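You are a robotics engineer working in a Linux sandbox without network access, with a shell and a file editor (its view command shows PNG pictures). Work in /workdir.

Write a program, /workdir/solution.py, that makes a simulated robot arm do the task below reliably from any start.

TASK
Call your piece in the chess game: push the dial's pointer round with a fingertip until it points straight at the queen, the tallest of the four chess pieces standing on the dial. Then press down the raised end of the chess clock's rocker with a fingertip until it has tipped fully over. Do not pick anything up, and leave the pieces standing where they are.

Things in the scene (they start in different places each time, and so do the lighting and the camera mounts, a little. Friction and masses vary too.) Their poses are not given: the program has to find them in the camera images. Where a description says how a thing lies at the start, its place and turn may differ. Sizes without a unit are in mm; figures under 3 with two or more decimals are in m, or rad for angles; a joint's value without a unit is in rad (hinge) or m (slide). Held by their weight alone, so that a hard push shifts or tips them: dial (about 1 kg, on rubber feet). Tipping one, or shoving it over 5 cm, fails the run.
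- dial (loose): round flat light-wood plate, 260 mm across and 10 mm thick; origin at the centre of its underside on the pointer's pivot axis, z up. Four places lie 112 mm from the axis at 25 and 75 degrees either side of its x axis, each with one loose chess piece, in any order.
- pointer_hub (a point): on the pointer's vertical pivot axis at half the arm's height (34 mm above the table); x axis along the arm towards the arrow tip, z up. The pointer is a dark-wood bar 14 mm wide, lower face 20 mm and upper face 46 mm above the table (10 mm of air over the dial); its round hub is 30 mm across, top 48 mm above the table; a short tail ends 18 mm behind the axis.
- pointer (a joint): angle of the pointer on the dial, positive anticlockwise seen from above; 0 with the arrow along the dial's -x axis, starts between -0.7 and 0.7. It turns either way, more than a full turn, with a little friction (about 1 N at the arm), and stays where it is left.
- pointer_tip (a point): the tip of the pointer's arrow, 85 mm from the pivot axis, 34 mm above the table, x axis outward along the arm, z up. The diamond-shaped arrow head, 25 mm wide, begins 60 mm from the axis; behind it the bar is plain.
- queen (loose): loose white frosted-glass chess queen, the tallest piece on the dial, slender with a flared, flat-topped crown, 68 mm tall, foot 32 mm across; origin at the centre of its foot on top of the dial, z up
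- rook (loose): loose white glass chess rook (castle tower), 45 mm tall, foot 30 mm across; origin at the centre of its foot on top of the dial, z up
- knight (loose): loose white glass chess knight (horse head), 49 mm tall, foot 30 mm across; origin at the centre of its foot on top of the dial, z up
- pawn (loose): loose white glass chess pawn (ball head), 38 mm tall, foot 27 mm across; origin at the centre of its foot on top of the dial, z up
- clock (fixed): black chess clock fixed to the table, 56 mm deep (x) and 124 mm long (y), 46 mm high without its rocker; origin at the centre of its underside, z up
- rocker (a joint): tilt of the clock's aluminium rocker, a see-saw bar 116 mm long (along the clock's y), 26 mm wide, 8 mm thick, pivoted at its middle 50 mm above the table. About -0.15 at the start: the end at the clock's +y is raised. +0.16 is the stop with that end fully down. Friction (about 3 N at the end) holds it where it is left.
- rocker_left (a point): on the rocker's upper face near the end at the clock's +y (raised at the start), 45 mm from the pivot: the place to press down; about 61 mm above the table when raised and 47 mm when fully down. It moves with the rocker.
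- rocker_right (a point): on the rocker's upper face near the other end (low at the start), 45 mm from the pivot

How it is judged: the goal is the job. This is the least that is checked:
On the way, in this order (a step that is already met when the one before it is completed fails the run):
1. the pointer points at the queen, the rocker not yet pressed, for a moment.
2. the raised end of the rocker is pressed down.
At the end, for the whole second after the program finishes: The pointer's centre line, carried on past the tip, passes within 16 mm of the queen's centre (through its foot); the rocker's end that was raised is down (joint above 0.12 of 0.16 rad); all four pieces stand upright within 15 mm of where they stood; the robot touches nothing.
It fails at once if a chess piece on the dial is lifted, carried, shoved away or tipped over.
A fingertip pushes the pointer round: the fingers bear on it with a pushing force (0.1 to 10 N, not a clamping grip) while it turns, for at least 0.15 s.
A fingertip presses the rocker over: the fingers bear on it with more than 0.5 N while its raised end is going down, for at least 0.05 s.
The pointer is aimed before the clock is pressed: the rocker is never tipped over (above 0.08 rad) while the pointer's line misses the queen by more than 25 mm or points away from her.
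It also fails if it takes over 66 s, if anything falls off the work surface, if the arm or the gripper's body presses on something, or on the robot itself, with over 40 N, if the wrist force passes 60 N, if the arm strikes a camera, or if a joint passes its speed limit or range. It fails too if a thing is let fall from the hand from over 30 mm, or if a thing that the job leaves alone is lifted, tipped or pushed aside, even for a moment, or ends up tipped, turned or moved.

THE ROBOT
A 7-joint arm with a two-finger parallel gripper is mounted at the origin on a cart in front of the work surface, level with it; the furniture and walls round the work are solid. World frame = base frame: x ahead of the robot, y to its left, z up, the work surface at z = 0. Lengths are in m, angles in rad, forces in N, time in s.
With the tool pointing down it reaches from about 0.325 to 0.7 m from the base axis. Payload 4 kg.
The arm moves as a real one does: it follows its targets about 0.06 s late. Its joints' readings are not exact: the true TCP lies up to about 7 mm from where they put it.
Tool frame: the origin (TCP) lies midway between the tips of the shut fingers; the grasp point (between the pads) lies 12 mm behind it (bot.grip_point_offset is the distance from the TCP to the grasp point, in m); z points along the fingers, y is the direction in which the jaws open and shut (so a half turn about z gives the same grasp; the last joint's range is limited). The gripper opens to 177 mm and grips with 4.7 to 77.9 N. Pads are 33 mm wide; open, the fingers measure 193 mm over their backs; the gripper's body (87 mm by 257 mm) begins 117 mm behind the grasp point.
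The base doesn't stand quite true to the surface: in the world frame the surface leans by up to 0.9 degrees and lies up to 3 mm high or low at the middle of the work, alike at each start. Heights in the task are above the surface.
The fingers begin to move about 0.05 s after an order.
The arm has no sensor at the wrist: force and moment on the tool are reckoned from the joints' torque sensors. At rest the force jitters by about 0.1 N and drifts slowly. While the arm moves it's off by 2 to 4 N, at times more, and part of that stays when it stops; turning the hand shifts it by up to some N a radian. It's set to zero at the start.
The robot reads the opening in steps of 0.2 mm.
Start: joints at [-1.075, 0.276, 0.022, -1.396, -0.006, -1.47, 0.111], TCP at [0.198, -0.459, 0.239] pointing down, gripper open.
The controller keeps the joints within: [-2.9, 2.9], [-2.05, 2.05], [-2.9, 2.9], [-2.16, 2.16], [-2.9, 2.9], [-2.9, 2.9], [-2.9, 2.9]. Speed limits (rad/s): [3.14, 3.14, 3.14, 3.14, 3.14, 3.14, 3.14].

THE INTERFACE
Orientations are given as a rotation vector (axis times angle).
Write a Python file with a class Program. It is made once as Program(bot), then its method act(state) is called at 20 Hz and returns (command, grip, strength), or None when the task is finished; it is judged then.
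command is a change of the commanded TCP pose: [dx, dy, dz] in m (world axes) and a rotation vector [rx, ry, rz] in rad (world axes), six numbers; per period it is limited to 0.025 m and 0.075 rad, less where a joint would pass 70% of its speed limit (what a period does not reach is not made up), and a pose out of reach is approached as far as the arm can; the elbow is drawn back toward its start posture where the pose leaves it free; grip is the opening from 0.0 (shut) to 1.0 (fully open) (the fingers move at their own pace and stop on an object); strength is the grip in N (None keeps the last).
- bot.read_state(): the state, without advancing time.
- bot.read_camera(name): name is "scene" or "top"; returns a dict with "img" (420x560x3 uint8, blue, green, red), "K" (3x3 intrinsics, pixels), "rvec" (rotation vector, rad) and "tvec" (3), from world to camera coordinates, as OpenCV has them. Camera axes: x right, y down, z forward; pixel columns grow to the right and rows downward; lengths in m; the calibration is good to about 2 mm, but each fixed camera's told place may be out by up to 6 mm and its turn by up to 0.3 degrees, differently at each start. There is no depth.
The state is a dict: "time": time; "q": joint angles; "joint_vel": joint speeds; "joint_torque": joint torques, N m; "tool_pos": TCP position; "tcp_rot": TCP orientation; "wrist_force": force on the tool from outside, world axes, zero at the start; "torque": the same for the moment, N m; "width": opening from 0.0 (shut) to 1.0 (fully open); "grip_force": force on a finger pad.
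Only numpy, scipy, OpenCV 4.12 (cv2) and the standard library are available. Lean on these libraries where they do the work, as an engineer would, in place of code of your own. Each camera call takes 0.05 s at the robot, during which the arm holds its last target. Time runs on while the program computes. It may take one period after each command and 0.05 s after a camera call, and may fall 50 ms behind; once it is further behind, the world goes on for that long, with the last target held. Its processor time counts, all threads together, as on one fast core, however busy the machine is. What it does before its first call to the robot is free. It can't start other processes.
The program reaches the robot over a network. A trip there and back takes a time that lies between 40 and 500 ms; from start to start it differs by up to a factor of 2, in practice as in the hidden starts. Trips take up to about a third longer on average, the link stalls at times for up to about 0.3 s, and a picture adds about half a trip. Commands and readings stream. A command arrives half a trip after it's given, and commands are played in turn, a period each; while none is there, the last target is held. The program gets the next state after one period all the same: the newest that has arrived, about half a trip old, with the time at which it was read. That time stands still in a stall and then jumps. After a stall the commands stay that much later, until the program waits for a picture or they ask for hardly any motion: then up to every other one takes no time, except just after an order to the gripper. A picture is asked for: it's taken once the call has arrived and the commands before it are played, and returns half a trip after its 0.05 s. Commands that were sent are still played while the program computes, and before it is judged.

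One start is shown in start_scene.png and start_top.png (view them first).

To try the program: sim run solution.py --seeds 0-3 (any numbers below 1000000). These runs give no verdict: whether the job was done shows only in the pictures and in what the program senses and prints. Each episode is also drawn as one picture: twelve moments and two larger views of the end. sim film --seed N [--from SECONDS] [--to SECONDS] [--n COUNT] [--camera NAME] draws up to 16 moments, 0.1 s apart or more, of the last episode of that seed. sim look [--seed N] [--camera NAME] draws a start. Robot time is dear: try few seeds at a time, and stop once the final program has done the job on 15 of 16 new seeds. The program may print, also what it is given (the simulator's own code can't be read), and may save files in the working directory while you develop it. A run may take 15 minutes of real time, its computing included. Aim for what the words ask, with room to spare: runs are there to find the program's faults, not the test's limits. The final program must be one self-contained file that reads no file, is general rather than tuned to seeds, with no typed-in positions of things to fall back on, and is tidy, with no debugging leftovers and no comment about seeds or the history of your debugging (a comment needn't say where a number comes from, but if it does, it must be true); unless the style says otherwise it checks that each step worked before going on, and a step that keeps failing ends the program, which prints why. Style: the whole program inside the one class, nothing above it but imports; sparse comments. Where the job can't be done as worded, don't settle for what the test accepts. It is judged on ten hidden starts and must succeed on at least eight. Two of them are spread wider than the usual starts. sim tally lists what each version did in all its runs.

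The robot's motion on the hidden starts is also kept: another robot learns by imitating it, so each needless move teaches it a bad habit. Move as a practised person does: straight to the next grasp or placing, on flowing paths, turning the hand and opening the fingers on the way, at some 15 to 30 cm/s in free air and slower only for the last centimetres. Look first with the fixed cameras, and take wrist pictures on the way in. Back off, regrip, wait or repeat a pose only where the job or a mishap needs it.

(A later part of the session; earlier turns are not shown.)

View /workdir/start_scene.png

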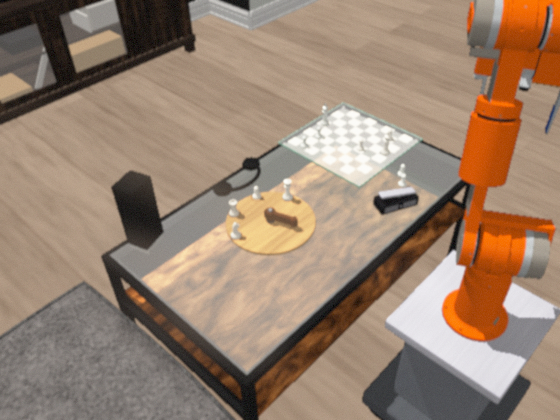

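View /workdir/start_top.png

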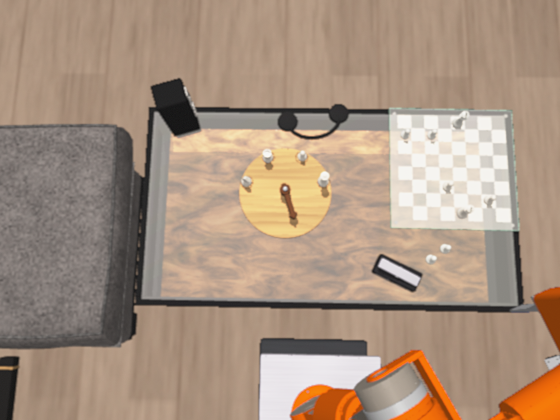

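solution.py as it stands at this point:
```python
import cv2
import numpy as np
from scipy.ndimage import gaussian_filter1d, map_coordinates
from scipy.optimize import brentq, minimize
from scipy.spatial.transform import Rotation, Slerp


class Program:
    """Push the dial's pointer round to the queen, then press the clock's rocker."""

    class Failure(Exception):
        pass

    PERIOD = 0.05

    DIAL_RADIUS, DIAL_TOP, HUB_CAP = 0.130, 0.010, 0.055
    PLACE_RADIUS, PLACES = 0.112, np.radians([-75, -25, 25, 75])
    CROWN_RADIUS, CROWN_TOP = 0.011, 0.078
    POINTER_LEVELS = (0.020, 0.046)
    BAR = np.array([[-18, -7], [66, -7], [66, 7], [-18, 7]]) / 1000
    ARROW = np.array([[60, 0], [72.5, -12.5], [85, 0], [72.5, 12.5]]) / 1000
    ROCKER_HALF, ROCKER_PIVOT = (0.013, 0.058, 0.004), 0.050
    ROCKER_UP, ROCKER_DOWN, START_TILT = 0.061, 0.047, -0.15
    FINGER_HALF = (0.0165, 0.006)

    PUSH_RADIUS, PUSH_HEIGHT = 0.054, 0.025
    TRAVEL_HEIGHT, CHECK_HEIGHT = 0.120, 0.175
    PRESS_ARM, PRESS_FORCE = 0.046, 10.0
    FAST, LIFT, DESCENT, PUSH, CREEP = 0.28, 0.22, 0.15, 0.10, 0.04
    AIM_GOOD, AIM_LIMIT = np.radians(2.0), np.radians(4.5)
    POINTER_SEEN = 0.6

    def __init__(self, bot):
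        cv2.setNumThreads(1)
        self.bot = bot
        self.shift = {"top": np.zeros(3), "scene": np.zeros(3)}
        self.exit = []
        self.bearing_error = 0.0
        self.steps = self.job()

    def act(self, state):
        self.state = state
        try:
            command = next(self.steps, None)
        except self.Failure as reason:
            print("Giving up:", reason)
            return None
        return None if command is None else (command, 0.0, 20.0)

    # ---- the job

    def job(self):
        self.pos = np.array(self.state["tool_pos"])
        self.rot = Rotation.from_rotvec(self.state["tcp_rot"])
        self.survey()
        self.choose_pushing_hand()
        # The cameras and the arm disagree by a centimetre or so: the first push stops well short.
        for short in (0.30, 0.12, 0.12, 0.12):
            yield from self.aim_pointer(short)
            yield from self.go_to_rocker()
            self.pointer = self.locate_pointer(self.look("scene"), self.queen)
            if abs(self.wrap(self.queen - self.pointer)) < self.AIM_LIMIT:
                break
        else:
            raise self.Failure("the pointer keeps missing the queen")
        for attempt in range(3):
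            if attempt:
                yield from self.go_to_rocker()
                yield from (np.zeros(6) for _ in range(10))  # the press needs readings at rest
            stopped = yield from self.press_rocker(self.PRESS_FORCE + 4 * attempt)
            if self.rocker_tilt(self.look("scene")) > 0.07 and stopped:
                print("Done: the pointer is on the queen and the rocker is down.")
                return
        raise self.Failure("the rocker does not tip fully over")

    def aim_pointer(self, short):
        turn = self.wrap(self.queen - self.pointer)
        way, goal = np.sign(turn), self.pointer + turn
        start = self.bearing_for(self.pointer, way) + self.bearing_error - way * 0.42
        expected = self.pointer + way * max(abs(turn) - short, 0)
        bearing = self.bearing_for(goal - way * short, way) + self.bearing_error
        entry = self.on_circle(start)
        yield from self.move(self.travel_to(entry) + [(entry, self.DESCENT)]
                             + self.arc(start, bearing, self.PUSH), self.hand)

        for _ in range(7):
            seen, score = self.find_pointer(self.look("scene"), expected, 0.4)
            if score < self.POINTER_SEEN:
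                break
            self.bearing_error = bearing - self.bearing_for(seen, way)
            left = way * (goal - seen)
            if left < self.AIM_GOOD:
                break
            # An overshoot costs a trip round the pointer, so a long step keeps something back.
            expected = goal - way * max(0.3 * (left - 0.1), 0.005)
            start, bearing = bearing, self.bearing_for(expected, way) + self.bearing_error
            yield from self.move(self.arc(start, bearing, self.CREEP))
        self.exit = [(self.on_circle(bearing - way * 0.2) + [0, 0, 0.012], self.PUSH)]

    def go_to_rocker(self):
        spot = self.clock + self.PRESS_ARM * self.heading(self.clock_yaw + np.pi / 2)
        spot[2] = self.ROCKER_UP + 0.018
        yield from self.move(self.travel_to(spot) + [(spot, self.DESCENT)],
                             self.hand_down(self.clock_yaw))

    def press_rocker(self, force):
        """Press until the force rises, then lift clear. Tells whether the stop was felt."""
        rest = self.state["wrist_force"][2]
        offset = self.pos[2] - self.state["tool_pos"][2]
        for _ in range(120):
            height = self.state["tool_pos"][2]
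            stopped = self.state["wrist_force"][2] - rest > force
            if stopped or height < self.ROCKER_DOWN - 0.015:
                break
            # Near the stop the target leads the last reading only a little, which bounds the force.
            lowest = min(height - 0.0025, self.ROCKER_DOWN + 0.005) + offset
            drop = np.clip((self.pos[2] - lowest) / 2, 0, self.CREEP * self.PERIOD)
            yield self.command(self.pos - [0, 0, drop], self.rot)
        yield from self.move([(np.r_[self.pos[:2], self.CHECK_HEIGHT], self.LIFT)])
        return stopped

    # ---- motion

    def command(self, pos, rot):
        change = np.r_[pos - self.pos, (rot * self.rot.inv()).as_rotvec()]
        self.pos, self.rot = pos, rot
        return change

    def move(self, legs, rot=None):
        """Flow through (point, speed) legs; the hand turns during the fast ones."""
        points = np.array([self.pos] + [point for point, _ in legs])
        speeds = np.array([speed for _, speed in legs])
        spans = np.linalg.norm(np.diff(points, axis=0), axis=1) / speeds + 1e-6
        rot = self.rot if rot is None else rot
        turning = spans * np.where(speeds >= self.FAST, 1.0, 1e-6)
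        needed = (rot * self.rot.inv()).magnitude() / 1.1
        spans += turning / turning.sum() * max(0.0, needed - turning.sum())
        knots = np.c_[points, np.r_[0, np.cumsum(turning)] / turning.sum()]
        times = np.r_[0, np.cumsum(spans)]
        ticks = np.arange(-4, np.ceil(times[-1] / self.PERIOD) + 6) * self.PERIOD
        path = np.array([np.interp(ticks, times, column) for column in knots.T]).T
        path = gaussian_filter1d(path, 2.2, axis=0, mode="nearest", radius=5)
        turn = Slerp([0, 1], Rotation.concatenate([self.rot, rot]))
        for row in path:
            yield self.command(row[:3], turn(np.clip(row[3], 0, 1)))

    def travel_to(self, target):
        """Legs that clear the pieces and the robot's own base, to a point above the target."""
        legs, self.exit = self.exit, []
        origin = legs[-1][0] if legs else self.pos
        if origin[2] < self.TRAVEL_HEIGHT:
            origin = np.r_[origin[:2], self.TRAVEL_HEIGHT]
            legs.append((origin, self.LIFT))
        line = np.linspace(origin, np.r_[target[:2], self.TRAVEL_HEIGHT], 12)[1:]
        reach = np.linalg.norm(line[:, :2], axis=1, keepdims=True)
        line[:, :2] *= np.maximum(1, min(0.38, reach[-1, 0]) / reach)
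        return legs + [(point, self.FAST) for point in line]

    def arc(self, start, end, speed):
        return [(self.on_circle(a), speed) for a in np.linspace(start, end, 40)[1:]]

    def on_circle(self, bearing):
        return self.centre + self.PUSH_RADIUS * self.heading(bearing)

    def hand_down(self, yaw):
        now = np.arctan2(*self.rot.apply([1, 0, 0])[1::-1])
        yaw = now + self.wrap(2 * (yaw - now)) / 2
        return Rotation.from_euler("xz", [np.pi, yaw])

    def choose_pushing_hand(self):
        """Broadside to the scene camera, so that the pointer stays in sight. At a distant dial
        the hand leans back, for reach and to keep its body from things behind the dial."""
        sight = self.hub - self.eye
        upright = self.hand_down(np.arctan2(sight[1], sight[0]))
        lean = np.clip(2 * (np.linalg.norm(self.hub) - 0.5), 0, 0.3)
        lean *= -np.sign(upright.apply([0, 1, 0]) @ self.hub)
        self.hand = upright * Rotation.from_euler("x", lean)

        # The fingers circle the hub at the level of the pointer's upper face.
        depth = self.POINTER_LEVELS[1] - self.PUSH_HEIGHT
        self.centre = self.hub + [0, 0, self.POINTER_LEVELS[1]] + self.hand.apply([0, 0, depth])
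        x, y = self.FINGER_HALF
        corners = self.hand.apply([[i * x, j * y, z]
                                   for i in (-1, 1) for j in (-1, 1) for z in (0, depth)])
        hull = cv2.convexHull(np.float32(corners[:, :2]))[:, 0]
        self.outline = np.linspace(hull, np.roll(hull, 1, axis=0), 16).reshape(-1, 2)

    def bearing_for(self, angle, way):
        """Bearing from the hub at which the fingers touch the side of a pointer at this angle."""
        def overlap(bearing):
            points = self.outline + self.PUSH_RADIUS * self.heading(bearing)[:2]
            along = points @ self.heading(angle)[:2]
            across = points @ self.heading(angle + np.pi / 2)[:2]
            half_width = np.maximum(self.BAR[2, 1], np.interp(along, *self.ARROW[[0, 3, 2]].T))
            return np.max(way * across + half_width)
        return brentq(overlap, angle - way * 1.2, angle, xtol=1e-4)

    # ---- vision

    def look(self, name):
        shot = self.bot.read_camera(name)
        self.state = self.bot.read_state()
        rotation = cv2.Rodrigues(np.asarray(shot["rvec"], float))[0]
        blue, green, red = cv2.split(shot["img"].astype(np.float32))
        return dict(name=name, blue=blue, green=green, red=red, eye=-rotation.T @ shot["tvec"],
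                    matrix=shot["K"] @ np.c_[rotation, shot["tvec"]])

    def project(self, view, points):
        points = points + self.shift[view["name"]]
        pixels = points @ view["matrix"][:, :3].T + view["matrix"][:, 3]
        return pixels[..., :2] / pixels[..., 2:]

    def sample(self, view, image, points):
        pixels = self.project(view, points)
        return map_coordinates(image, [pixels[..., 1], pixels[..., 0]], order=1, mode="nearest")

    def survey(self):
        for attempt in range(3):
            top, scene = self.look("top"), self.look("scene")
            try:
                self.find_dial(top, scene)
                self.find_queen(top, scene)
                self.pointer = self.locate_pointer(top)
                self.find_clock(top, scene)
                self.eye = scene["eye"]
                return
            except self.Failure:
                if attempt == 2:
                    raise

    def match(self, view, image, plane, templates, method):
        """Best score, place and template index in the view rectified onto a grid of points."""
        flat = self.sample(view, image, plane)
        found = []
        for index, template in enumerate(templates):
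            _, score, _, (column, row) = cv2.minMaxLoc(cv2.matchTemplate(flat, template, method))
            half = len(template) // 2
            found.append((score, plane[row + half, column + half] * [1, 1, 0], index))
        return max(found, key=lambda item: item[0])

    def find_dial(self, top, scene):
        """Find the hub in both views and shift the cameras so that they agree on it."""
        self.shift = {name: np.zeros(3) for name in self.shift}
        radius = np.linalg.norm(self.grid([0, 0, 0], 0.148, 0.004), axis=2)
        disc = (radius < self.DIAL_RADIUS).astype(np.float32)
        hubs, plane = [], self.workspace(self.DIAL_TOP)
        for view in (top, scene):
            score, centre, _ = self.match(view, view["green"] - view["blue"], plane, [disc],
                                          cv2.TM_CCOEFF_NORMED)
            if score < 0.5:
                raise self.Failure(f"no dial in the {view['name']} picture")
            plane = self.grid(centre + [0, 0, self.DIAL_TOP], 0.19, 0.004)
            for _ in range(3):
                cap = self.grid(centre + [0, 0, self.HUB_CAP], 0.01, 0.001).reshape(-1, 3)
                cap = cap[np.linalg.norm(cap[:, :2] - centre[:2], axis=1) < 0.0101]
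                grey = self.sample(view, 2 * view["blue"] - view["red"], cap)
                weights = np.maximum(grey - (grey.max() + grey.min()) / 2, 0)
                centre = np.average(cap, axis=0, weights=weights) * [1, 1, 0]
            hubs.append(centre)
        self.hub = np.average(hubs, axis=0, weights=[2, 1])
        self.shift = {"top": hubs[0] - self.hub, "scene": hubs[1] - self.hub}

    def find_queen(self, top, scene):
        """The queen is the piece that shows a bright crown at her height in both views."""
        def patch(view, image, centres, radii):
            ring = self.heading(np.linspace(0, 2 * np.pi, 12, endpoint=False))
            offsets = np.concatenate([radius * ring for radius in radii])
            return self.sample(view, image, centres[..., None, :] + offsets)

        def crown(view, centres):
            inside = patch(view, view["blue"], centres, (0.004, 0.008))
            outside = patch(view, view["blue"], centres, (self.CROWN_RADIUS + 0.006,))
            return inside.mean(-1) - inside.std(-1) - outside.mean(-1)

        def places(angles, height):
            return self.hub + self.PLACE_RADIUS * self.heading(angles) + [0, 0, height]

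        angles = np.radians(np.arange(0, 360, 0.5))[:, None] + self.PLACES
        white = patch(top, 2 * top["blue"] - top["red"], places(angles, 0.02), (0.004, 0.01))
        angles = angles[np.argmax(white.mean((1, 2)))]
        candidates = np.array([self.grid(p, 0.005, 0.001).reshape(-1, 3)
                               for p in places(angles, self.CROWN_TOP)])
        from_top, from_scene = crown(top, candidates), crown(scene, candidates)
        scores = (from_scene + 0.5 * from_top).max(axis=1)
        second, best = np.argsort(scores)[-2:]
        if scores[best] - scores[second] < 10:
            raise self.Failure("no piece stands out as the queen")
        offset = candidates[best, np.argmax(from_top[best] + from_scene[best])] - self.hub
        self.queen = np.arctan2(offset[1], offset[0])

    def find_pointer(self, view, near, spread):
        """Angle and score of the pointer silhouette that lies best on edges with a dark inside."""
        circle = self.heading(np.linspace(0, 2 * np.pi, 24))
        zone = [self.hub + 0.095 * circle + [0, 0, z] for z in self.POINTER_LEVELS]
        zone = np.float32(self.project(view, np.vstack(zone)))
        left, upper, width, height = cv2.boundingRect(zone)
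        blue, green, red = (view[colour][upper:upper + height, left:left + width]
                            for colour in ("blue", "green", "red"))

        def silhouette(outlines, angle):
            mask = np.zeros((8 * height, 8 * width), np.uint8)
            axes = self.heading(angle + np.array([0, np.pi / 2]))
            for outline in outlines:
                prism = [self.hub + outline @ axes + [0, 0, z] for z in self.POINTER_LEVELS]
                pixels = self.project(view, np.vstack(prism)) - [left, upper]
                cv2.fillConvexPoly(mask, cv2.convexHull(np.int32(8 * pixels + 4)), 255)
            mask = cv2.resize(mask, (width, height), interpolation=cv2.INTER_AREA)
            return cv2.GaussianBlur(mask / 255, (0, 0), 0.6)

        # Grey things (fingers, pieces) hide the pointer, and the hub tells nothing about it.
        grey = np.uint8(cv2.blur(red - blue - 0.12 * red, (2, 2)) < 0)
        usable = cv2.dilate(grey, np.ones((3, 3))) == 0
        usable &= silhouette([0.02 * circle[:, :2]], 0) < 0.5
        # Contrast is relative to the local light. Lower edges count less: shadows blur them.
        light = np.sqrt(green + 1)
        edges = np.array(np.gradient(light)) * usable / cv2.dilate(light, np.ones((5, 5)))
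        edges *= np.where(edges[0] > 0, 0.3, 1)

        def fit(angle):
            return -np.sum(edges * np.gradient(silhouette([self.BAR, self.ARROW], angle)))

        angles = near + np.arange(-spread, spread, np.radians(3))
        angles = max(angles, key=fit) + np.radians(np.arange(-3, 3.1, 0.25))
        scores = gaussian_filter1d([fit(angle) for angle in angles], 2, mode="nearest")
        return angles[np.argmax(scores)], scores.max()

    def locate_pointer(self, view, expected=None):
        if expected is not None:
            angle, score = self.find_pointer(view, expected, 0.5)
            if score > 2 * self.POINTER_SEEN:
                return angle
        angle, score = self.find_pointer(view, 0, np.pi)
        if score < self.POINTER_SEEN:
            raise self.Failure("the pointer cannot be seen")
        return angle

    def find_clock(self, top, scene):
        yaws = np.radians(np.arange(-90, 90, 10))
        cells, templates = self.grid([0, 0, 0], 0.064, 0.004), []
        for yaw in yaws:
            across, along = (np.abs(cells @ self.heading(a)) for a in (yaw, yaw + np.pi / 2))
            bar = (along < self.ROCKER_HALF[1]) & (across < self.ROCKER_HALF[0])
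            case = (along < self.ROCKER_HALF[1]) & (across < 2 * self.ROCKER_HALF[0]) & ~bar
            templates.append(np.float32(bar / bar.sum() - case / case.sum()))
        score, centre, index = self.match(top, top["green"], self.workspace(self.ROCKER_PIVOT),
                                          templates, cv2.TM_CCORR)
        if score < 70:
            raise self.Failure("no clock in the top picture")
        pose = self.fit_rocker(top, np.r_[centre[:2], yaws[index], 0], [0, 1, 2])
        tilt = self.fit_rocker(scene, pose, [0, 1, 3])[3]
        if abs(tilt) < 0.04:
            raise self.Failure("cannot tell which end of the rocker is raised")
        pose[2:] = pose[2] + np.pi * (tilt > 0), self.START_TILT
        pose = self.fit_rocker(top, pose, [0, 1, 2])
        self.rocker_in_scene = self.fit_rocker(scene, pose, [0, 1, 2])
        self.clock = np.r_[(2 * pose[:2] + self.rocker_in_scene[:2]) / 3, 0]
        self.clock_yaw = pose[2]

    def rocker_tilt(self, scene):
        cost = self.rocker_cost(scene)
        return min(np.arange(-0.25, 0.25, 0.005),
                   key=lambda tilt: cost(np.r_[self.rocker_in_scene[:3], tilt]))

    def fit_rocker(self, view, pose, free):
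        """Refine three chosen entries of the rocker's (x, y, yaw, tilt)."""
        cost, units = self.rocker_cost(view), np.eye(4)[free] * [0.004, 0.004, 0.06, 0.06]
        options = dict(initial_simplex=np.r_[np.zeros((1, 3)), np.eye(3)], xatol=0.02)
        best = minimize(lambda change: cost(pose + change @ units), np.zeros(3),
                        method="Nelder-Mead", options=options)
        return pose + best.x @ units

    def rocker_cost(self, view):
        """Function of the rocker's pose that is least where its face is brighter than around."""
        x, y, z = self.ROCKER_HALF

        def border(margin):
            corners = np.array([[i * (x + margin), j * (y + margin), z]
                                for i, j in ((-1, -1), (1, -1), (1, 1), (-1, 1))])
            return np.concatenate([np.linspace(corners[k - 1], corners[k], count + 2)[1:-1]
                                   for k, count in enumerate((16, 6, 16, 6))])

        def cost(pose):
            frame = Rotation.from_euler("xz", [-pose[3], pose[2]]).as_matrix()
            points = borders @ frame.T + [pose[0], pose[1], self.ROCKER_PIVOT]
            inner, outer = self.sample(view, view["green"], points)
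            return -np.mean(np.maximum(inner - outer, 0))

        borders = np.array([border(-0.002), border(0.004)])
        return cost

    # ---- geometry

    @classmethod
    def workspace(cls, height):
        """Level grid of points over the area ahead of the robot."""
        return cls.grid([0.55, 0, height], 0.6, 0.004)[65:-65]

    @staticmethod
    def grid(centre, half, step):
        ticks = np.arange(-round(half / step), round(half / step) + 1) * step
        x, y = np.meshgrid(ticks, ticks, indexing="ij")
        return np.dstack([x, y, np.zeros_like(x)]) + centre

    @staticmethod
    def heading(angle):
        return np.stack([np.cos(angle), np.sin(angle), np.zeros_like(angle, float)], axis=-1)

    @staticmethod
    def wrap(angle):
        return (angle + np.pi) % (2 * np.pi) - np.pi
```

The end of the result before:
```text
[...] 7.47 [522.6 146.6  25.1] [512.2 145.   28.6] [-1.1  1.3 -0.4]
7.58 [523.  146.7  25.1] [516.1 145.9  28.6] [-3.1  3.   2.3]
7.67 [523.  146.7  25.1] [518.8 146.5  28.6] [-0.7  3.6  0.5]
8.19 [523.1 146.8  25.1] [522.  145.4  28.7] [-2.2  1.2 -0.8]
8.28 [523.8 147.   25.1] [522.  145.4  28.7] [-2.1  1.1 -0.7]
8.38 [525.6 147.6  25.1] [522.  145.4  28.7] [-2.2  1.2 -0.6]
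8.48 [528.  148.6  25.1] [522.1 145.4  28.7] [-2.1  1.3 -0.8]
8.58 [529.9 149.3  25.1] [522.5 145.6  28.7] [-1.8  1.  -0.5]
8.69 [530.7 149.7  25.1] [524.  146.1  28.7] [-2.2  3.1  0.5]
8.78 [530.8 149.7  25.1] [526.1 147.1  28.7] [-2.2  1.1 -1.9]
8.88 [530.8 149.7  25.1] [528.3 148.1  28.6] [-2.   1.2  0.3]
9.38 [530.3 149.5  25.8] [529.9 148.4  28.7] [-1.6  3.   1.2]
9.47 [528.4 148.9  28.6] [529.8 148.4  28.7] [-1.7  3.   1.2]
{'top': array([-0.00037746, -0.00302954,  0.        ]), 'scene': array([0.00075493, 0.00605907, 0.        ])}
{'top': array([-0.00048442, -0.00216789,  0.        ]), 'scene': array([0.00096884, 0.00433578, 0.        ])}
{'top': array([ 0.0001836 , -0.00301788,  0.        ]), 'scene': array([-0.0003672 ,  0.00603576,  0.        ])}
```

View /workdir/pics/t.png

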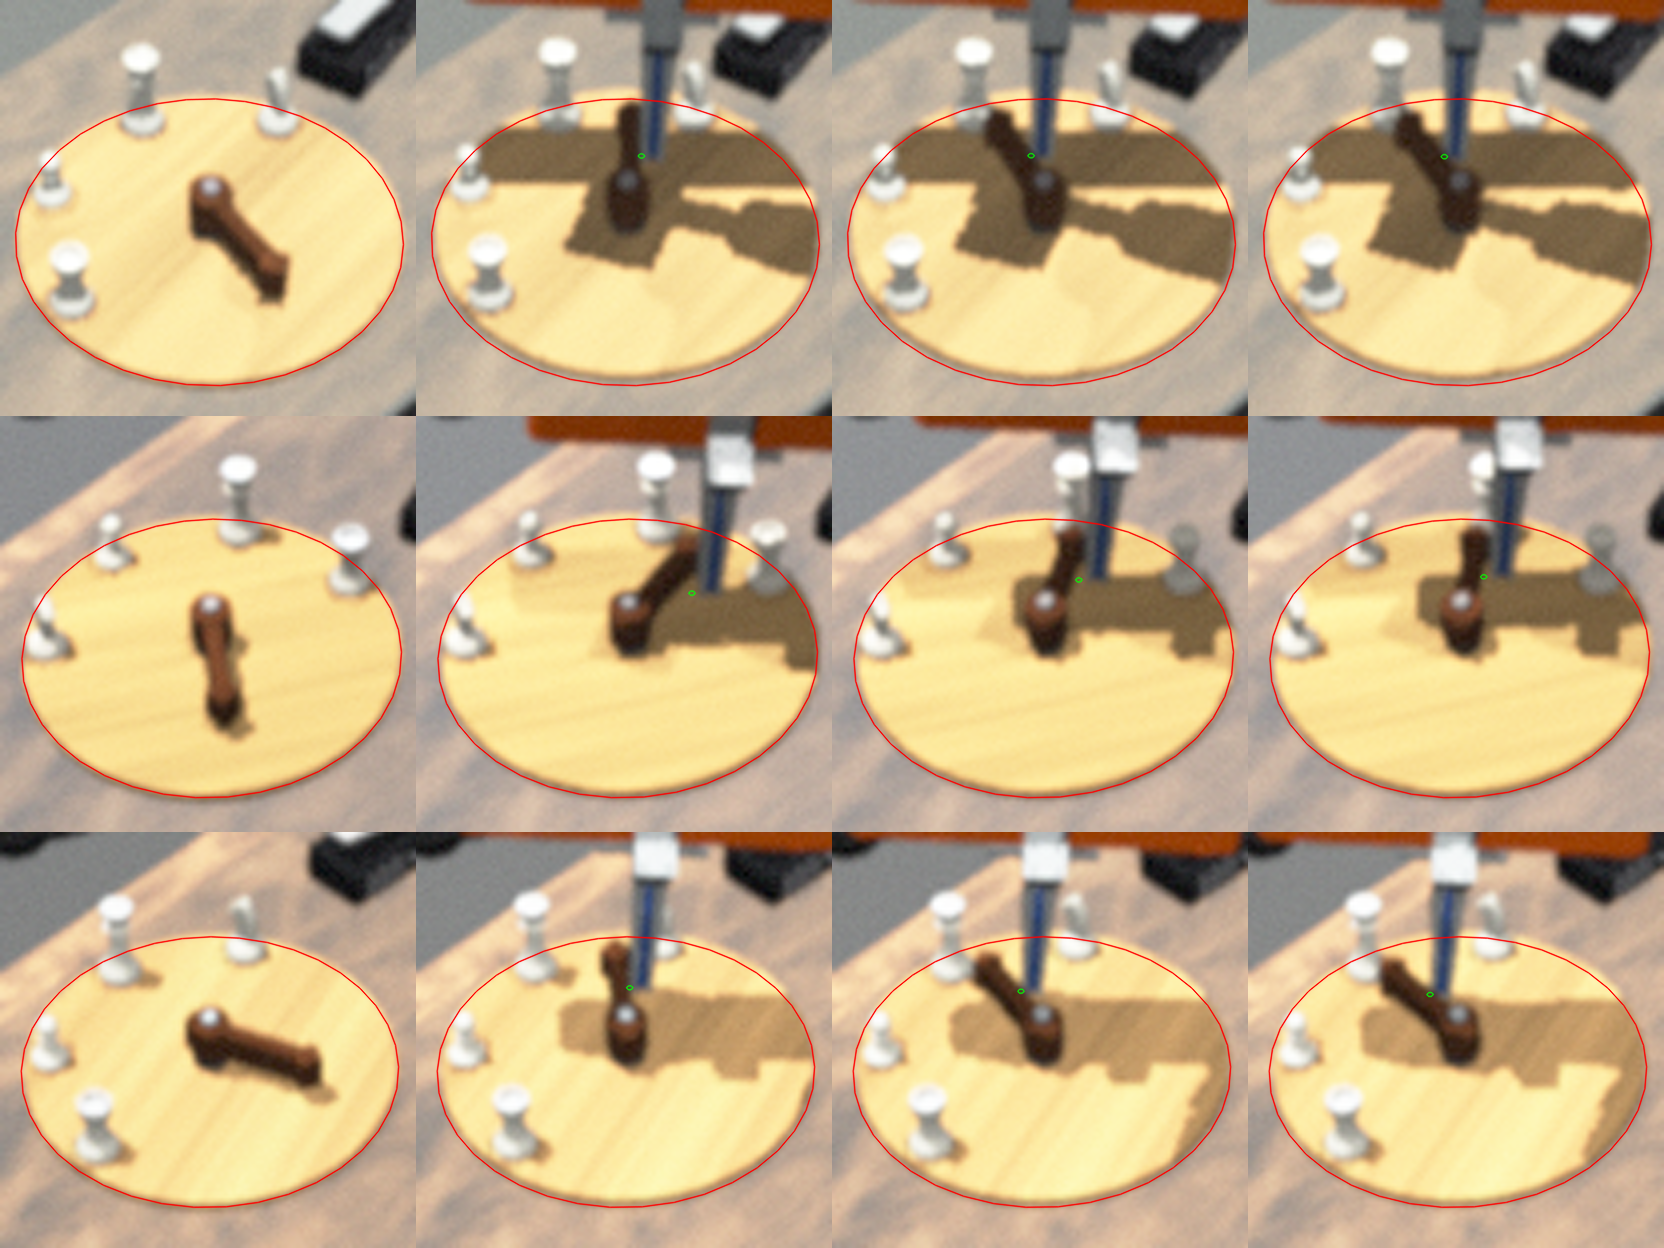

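```bash
cd /workdir; cp solution.py v9.py; python3 - <<'E'
s=open('solution.py').read()
def rep(a,b):
    global s
    assert s.count(a)==1,a
    s=s.replace(a,b)
def between(a,b,new):
    global s
    i=s.index(a); j=s.index(b,i); s=s[:i]+new+s[j:]
rep("import brentq, minimize","import minimize"); rep("import Rotation, Slerp","import Rotation\nfrom scipy.special import softmax")
rep("PUSH_RADIUS, PUSH_HEIGHT = 0.054, 0.025","PUSH_RADIUS, PUSH_HEIGHT, MAX_SKEW = 0.047, 0.025, 0.93")
rep("0.10, 0.04\n","0.10, 0.04\n    TURN_RATE, WRIST_RANGE = 1.3, 2.5\n")
rep("self.bearing_error = 0.0","self.slack = 0.0")
between("    def job","        for attempt in range(3):",'''    def job(self):
        # A pose is (x, y, z, yaw, lean about x, lean about y), the fingers pointing down.
        across = Rotation.from_rotvec(self.state["tcp_rot"]).apply([1, 0, 0])
        self.pose = np.r_[self.state["tool_pos"], self.bearing(across), 0, 0]
        self.wrist_zero = self.state["q"][6] + self.pose[3] - self.bearing(self.pose)
        self.survey()
        # The cameras and the arm disagree by a centimetre or so: the first push stops well short.
        for short in (0.33, 0.12, 0.12, 0.12):
            yield from self.aim_pointer(short)
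            yield from self.go_to_rocker()
            self.pointer = self.locate_pointer(self.look("scene"), self.queen)
            if abs(self.wrap(self.queen - self.pointer)) < self.AIM_LIMIT:
                break
        else:
            raise self.Failure("the pointer keeps missing the queen")
''')
between("    def aim_pointer","    # ---- vision",'''    def aim_pointer(self, short):
        turn = self.wrap(self.queen - self.pointer)
        way, goal = np.sign(turn), self.pointer + turn
        start = self.pointer + self.slack - way * 0.48
        pose_at = self.plan_push(start, goal, way)

        def arc(begin, end, speed):
            return [(pose_at(angle), speed) for angle in np.linspace(begin, end, 40)[1:]]

        expected = self.pointer + way * max(abs(turn) - short, 0)
        angle = goal + self.slack - way * short
        yield from self.move(self.travel_to(pose_at(start)) + arc(start, angle, self.PUSH))
        for _ in range(7):
            seen, score = self.find_pointer(self.look("scene"), expected, 0.45)
            if score < self.POINTER_SEEN:
                break
            self.slack = angle - seen
            left = way * (goal - seen)
            if left < self.AIM_GOOD:
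                break
            # An overshoot costs a trip round the pointer, so a long step keeps something back.
            expected = goal - way * max(0.25 * (left - 0.1), 0.005)
            yield from self.move(arc(angle, expected + self.slack, self.CREEP))
            angle = expected + self.slack
        away = -way * 0.010 * self.heading(goal + np.pi / 2) + [0, 0, 0.012]
        self.exit = [(self.pose + np.r_[away, 0, 0, 0], self.PUSH)]

    def plan_push(self, start, goal, way):
        """Function giving the pose in which a fingertip touches the pointer at a given angle."""
        # At a distant dial the hand leans back, for reach and to keep clear of things behind it.
        sight = self.bearing(self.hub - self.eye)
        lean = np.clip(2 * (np.linalg.norm(self.hub) - 0.5), 0, 0.3) * self.heading(sight)[:2]
        lean *= np.sign(self.heading(sight + np.pi / 2) @ self.hub)

        # The hand ends broadside to the scene camera, so that the pointer stays in sight. It turns
        # just enough to keep the fingers' wide side off the bar, where it would hook the arrow.
        square = self.wrap(2 * (sight - goal - np.pi / 2)) / 2
        square = sight - goal - square

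        def yaw_at(angle):
            return np.clip(sight, angle + square - self.MAX_SKEW, angle + square + self.MAX_SKEW)

        flip = self.half_turns([yaw_at(start), yaw_at(goal)], self.hub)
        x, y = self.FINGER_HALF
        depth = self.POINTER_LEVELS[1] - self.PUSH_HEIGHT
        tip = [[i * x, j * y, z] for i in (-1, 1) for j in (-1, 1) for z in (-depth, 0)]

        def pose_at(angle):
            hand = np.r_[yaw_at(angle) + flip, lean]
            corners = self.orientation(hand).apply(tip)
            outward, forward = self.heading(angle), way * self.heading(angle + np.pi / 2)
            leading = softmax(corners @ forward / 0.004) @ corners
            place = (self.hub + (self.PUSH_RADIUS - leading @ outward) * outward
                     - (self.BAR[2, 1] + np.max(corners @ forward)) * forward)
            return np.r_[place[:2], self.PUSH_HEIGHT, hand]

        return pose_at

    def go_to_rocker(self):
        spot = self.clock + self.PRESS_ARM * self.heading(self.clock_yaw + np.pi / 2)
        yaw = self.clock_yaw + self.half_turns([self.clock_yaw], spot)
        yield from self.move(self.travel_to(np.r_[spot[:2], self.ROCKER_UP + 0.018, yaw, 0, 0]))

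    def press_rocker(self, force):
        """Press until the force rises, then lift clear. Tells whether the stop was felt."""
        rest = self.state["wrist_force"][2]
        offset = self.pose[2] - self.state["tool_pos"][2]
        for _ in range(120):
            height = self.state["tool_pos"][2]
            stopped = self.state["wrist_force"][2] - rest > force
            if stopped or height < self.ROCKER_DOWN - 0.015:
                break
            # Near the stop the target leads the last reading only a little, which bounds the force.
            lowest = min(height - 0.0025, self.ROCKER_DOWN + 0.005) + offset
            drop = np.clip((self.pose[2] - lowest) / 2, 0, self.CREEP * self.PERIOD)
            yield self.command(self.at_height(self.pose, self.pose[2] - drop))
        yield from self.move([(self.at_height(self.pose, self.CHECK_HEIGHT), self.LIFT)])
        return stopped

    # ---- motion

    def command(self, pose):
        turn = self.orientation(pose[3:]) * self.orientation(self.pose[3:]).inv()
        change = np.r_[pose[:3] - self.pose[:3], turn.as_rotvec()]
        self.pose = pose
        return change

    def move(self, legs):
        """Flow through (pose, speed) legs, rounding the corners and easing in and out."""
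        poses = np.array([self.pose] + [pose for pose, _ in legs])
        changes = np.diff(poses, axis=0)
        spans = np.maximum(np.linalg.norm(changes[:, :3], axis=1) / [speed for _, speed in legs],
                           np.linalg.norm(changes[:, 3:], axis=1) / self.TURN_RATE)
        times = np.r_[0, np.cumsum(spans + 1e-6)]
        ticks = np.arange(-4, np.ceil(times[-1] / self.PERIOD) + 6) * self.PERIOD
        path = np.array([np.interp(ticks, times, column) for column in poses.T]).T
        for pose in gaussian_filter1d(path, 2.2, axis=0, mode="nearest", radius=5):
            yield self.command(pose)

    def travel_to(self, target):
        """Legs that clear the pieces and the robot's own base, and come down on the target."""
        legs, self.exit = self.exit, []
        origin = legs[-1][0] if legs else self.pose
        if origin[2] < self.TRAVEL_HEIGHT:
            origin = self.at_height(origin, self.TRAVEL_HEIGHT)
            legs.append((origin, self.LIFT))
        line = np.linspace(origin, self.at_height(target, self.TRAVEL_HEIGHT), 12)[1:]
        reach = np.linalg.norm(line[:, :2], axis=1, keepdims=True)
        line[:, :2] *= np.maximum(1, min(0.38, reach[-1, 0]) / reach)
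        return legs + [(pose, self.FAST) for pose in line] + [(target, self.DESCENT)]

    def half_turns(self, yaws, place):
        """Multiple of pi to add to the yaws for the least turning within the last joint's range."""
        def cost(flip):
            wrist = self.wrist_zero + self.bearing(place) - np.add(yaws, flip)
            excess = max(np.abs(wrist).max() - self.WRIST_RANGE, 0)
            return abs(yaws[0] + flip - self.pose[3]) + 100 * excess
        return min(np.pi * np.arange(-3, 4), key=cost)

''')
rep("np.arctan2(offset[1], offset[0])","self.bearing(offset)")
rep('''    @staticmethod
    def heading''','''    @staticmethod
    def orientation(hand):
        return Rotation.from_rotvec([*hand[1:], 0]) * Rotation.from_euler("xz", [np.pi, hand[0]])

    @staticmethod
    def at_height(pose, height):
        return np.r_[pose[:2], height, pose[3:]]

    @staticmethod
    def bearing(vector):
        return np.arctan2(vector[1], vector[0])

    @staticmethod
    def heading''')
rep('''        square = self.wrap(2 * (sight - goal - np.pi / 2)) / 2
        square = sight - goal - square
''','''        square = np.pi / 2 + np.pi * np.floor((sight - goal) / np.pi)
''')
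open('solution.py','w').write(s)
s=open('wrap.txt').read()
rep("self.pos.copy()","self.pose[:3].copy()")
rep("round(self.clock_yaw, 2))","round(self.clock_yaw, 2), 'qmax', np.abs([s['q'] for s, _ in self.log]).max(0).round(2))")
open('wrap.txt','w').write(s)
E
cat > geo.py <<'E'
from solution import *
p=Program(None); p.eye=np.array([-.22,.92,1.08]); worst={}
for hub in ([.6,.28,0],[.47,.2,0],[.5,.05,0],[.62,.1,0]):
  p.hub=np.array(hub); p.wrist_zero=.11; m=dict(hub=9,out=0,q7=0,rot=0,clo=9,chi=0,jump=0)
  for s in range(100,261,20):
    for q in range(-120,121,15):
      p.pose=np.array([.2,-.46,.24,-1.16,0,0]); a=np.radians(s); t=p.wrap(np.radians(q)-a)
      if abs(t)<.1: continue
      w=np.sign(t); f=p.plan_push(a-w*.48,a+t,w); A=np.linspace(a-w*.48,a+t,25); P=np.array([f(x) for x in A])
      for x,P_ in zip(A,P):
        c=np.array([[i,j,z] for i in np.linspace(-.0165,.0165,7) for j in (-1,1) for z in (0,-.021,-.05)]); c[:,1]*=.006-.08*c[:,2]
        W=p.orientation(P_[3:]).apply(c)+P_[:3]-p.hub; r=np.hypot(W[:,0],W[:,1]); lo=c[:,2]>-.03
        m['hub']=min(m['hub'],r[lo].min()); m['out']=max(m['out'],r.max())
        k=W[lo][np.argmax(w*W[lo]@p.heading(x+np.pi/2))]@p.heading(x); m['clo']=min(m['clo'],k); m['chi']=max(m['chi'],k)
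      m['q7']=max(m['q7'],np.abs(.11+p.bearing(p.hub)-P[:,3]).max()); m['rot']=max(m['rot'],abs(P[-1,3]-P[0,3]))
  print(hub,{k:round(float(v),3) for k,v in m.items()},'body offset',p.orientation(P[0,3:]).apply([0,0,-.13]).round(3))
E
python3 geo.py
```

```text
[0.6, 0.28, 0] {'hub': 0.031, 'out': 0.091, 'q7': 2.669, 'rot': 3.622, 'clo': 0.037, 'chi': 0.057, 'jump': 0.0} body offset [-0.024 -0.03   0.124]
[0.47, 0.2, 0] {'hub': 0.032, 'out': 0.081, 'q7': 2.703, 'rot': 3.622, 'clo': 0.039, 'chi': 0.055, 'jump': 0.0} body offset [-0.002 -0.002  0.13 ]
[0.5, 0.05, 0] {'hub': 0.032, 'out': 0.08, 'q7': 3.006, 'rot': 3.622, 'clo': 0.039, 'chi': 0.055, 'jump': 0.0} body offset [-0.   -0.    0.13]
[0.62, 0.1, 0] {'hub': 0.031, 'out': 0.09, 'q7': 2.945, 'rot': 3.622, 'clo': 0.037, 'chi': 0.057, 'jump': 0.0} body offset [-0.023 -0.024  0.126]
```

```bash
cd /workdir; python3 - <<'E'
s=open('solution.py').read()
def rep(a,b):
    global s
    assert s.count(a)==1,a
    s=s.replace(a,b)
rep("self.plan_push(start, goal, way)","self.plan_push(goal, way)")
rep("def plan_push(self, start, goal, way)","def plan_push(self, goal, way)")
rep("""            return np.clip(sight, angle + square - self.MAX_SKEW, angle + square + self.MAX_SKEW)
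""","""            normal = way * max(way * angle, way * self.pointer) + square
            return np.clip(sight, normal - self.MAX_SKEW, normal + self.MAX_SKEW)
""")
rep("yaw_at(start)","yaw_at(self.pointer)")
open('solution.py','w').write(s)
E
sed -i 's/f=p.plan_push(a-w\*.48,a+t,w)/p.pointer=a; f=p.plan_push(a+t,w)/; s/m\[.out.\],r.max())/m["out"],(r*(abs(np.arctan2(W[:,1],W[:,0]))<2.0)).max())/; s/range(100,261,20)/range(110,251,20)/' geo.py; python3 geo.py; mv logs/* old; cat solution.py wrap.txt > dev.py && sim run dev.py --seeds 0,3,100,107,101,1 | grep -v -e printed; sim tally | tail -2
```

```text
[0.6, 0.28, 0] {'hub': 0.031, 'out': 0.091, 'q7': 2.409, 'rot': 3.054, 'clo': 0.037, 'chi': 0.057, 'jump': 0.0} body offset [-0.024 -0.03   0.124]
[0.47, 0.2, 0] {'hub': 0.032, 'out': 0.081, 'q7': 2.375, 'rot': 3.054, 'clo': 0.039, 'chi': 0.055, 'jump': 0.0} body offset [-0.002 -0.002  0.13 ]
[0.5, 0.05, 0] {'hub': 0.032, 'out': 0.08, 'q7': 2.351, 'rot': 3.054, 'clo': 0.039, 'chi': 0.055, 'jump': 0.0} body offset [-0.   -0.    0.13]
[0.62, 0.1, 0] {'hub': 0.031, 'out': 0.089, 'q7': 2.64, 'rot': 3.054, 'clo': 0.037, 'chi': 0.057, 'jump': 0.0} body offset [-0.023 -0.024  0.126]
seed 0: ran (16.64 s, 0.08 s of it while the program computed)
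  peaks (forces smoothed over 0.04 s; joint_speed as a share of its limit): {'wrist_N': 16.74, 'joint_speed': 0.31}
    t=0.5 top err -139.5 score 3.7
    t=6.5 scene err -26.7 score 1.9
    t=7.8 scene err -9.5 score 2.2
    t=8.8 scene err -0.5 score 2.2
    t=11.4 scene err 0.6 score 2.6
    tilt 0.160
    Done: the pointer is on the queen and the rocker is down.
    FINAL t=15.3 top err -0.4 score 4.6
    logs/124147.pkl [0.595 0.267 0.   ] -59 [ 0.509 -0.093  0.   ] -0.08 qmax [1.08 0.52 0.39 1.9  0.15 1.47 1.58]
seed 3: ran (18.29 s, 0.09 s of it while the program computed)
  peaks (forces smoothed over 0.04 s; joint_speed as a share of its limit): {'wrist_N': 22.13, 'joint_speed': 0.47}
    t=0.5 top err -171.1 score 4.2
    t=7.0 scene err -32.4 score 2.3
    t=8.5 scene err -2.5 score 2.6
    t=9.4 scene err -0.6 score 2.4
    t=12.7 scene err -0.9 score 3.2
    tilt 0.155
    Done: the pointer is on the queen and the rocker is down.
    FINAL t=16.9 top err -1.9 score 4.6
    logs/119907.pkl [0.476 0.206 0.   ] -19 [ 0.532 -0.011  0.   ] 0.22 qmax [1.08 0.49 0.47 1.99 0.21 1.47 1.85]
seed 100: ran (17.08 s, 0.09 s of it while the program computed)
  peaks (forces smoothed over 0.04 s; joint_speed as a share of its limit): {'wrist_N': 22.42, 'joint_speed': 0.39}
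    t=0.6 top err -162.7 score 3.1
    t=6.8 scene err -29.4 score 2.7
    t=8.2 scene err -11.5 score 1.7
    t=9.2 scene err -1.7 score 2.1
    t=11.5 scene err -0.4 score 2.8
    tilt 0.150
    Done: the pointer is on the queen and the rocker is down.
    FINAL t=15.7 top err -1.2 score 3.9
    logs/139356.pkl [0.506 0.197 0.   ] -56 [ 0.472 -0.036  0.   ] 0.22 qmax [1.08 0.44 0.43 1.93 0.15 1.47 2.02]
seed 107: ran (39.8 s, 0.09 s of it while the program computed)
  peaks (forces smoothed over 0.04 s; joint_speed as a share of its limit): {'wrist_N': 13.82, 'joint_speed': 0.46}
    t=0.5 top err -152.2 score 4.0
    t=6.8 scene err -32.9 score 2.2
    t=8.3 scene err -2.6 score 2.7
    t=9.1 scene err -0.3 score 2.7
    t=12.6 scene err -1.1 score 3.3
    tilt 0.160
    tilt 0.170
    tilt 0.165
    Giving up: the rocker does not tip fully over
    FINAL t=38.4 top err -2.7 score 3.9
    logs/77572.pkl [0.513 0.175 0.   ] -10 [ 0.569 -0.078  0.   ] -0.05 qmax [1.08 0.58 0.48 1.96 0.22 1.47 1.95]
seed 101: ran (16.82 s, 0.08 s of it while the program computed)
  peaks (forces smoothed over 0.04 s; joint_speed as a share of its limit): {'wrist_N': 19.46, 'joint_speed': 0.46}
    t=0.7 top err 169.3 score 4.2
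    t=6.7 scene err 16.1 score 1.5
    t=8.0 scene err 1.1 score 1.4
    t=10.9 scene err 0.1 score 2.7
    tilt 0.185
    Done: the pointer is on the queen and the rocker is down.
    FINAL t=15.4 top err -1.2 score 4.7
    logs/133533.pkl [0.616 0.182 0.   ] -19 [ 0.52 -0.08  0.  ] 0.01 qmax [1.08 0.64 0.39 1.86 0.16 1.47 1.11]
seed 1: ran (16.46 s, 0.08 s of it while the program computed)
  peaks (forces smoothed over 0.04 s; joint_speed as a share of its limit): {'wrist_N': 21.04, 'joint_speed': 0.5}
    t=0.5 top err 101.9 score 3.8
    t=6.0 scene err 24.4 score 2.0
    t=7.3 scene err 5.9 score 2.7
    t=8.3 scene err 0.8 score 2.8
    t=10.9 scene err 0.6 score 2.8
    tilt 0.115
    Done: the pointer is on the queen and the rocker is down.
    FINAL t=15.1 top err 0.6 score 4.6
    logs/118114.pkl [0.481 0.24  0.   ] 106 [ 0.477 -0.03   0.   ] 0.23 qmax [1.08 0.48 0.47 1.95 0.13 1.47 1.4 ]
seed 0 drawn, picture: /workdir/pics/film_60_0.png
seed 1 drawn, picture: /workdir/pics/film_60_1.png
seed 3 drawn, picture: /workdir/pics/film_60_3.png
seed 100 drawn, picture: /workdir/pics/film_60_100.png
seed 101 drawn, picture: /workdir/pics/film_60_101.png
seed 107 drawn, picture: /workdir/pics/film_60_107.png
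6 run
version 10, dev.py: 6 runs, on seeds 0-1,3,100-101,107; peak wrist force 22 N, highest fall 0 mm, largest shift of a thing to be left alone 0 mm
The program as it stands hasn't run.
```

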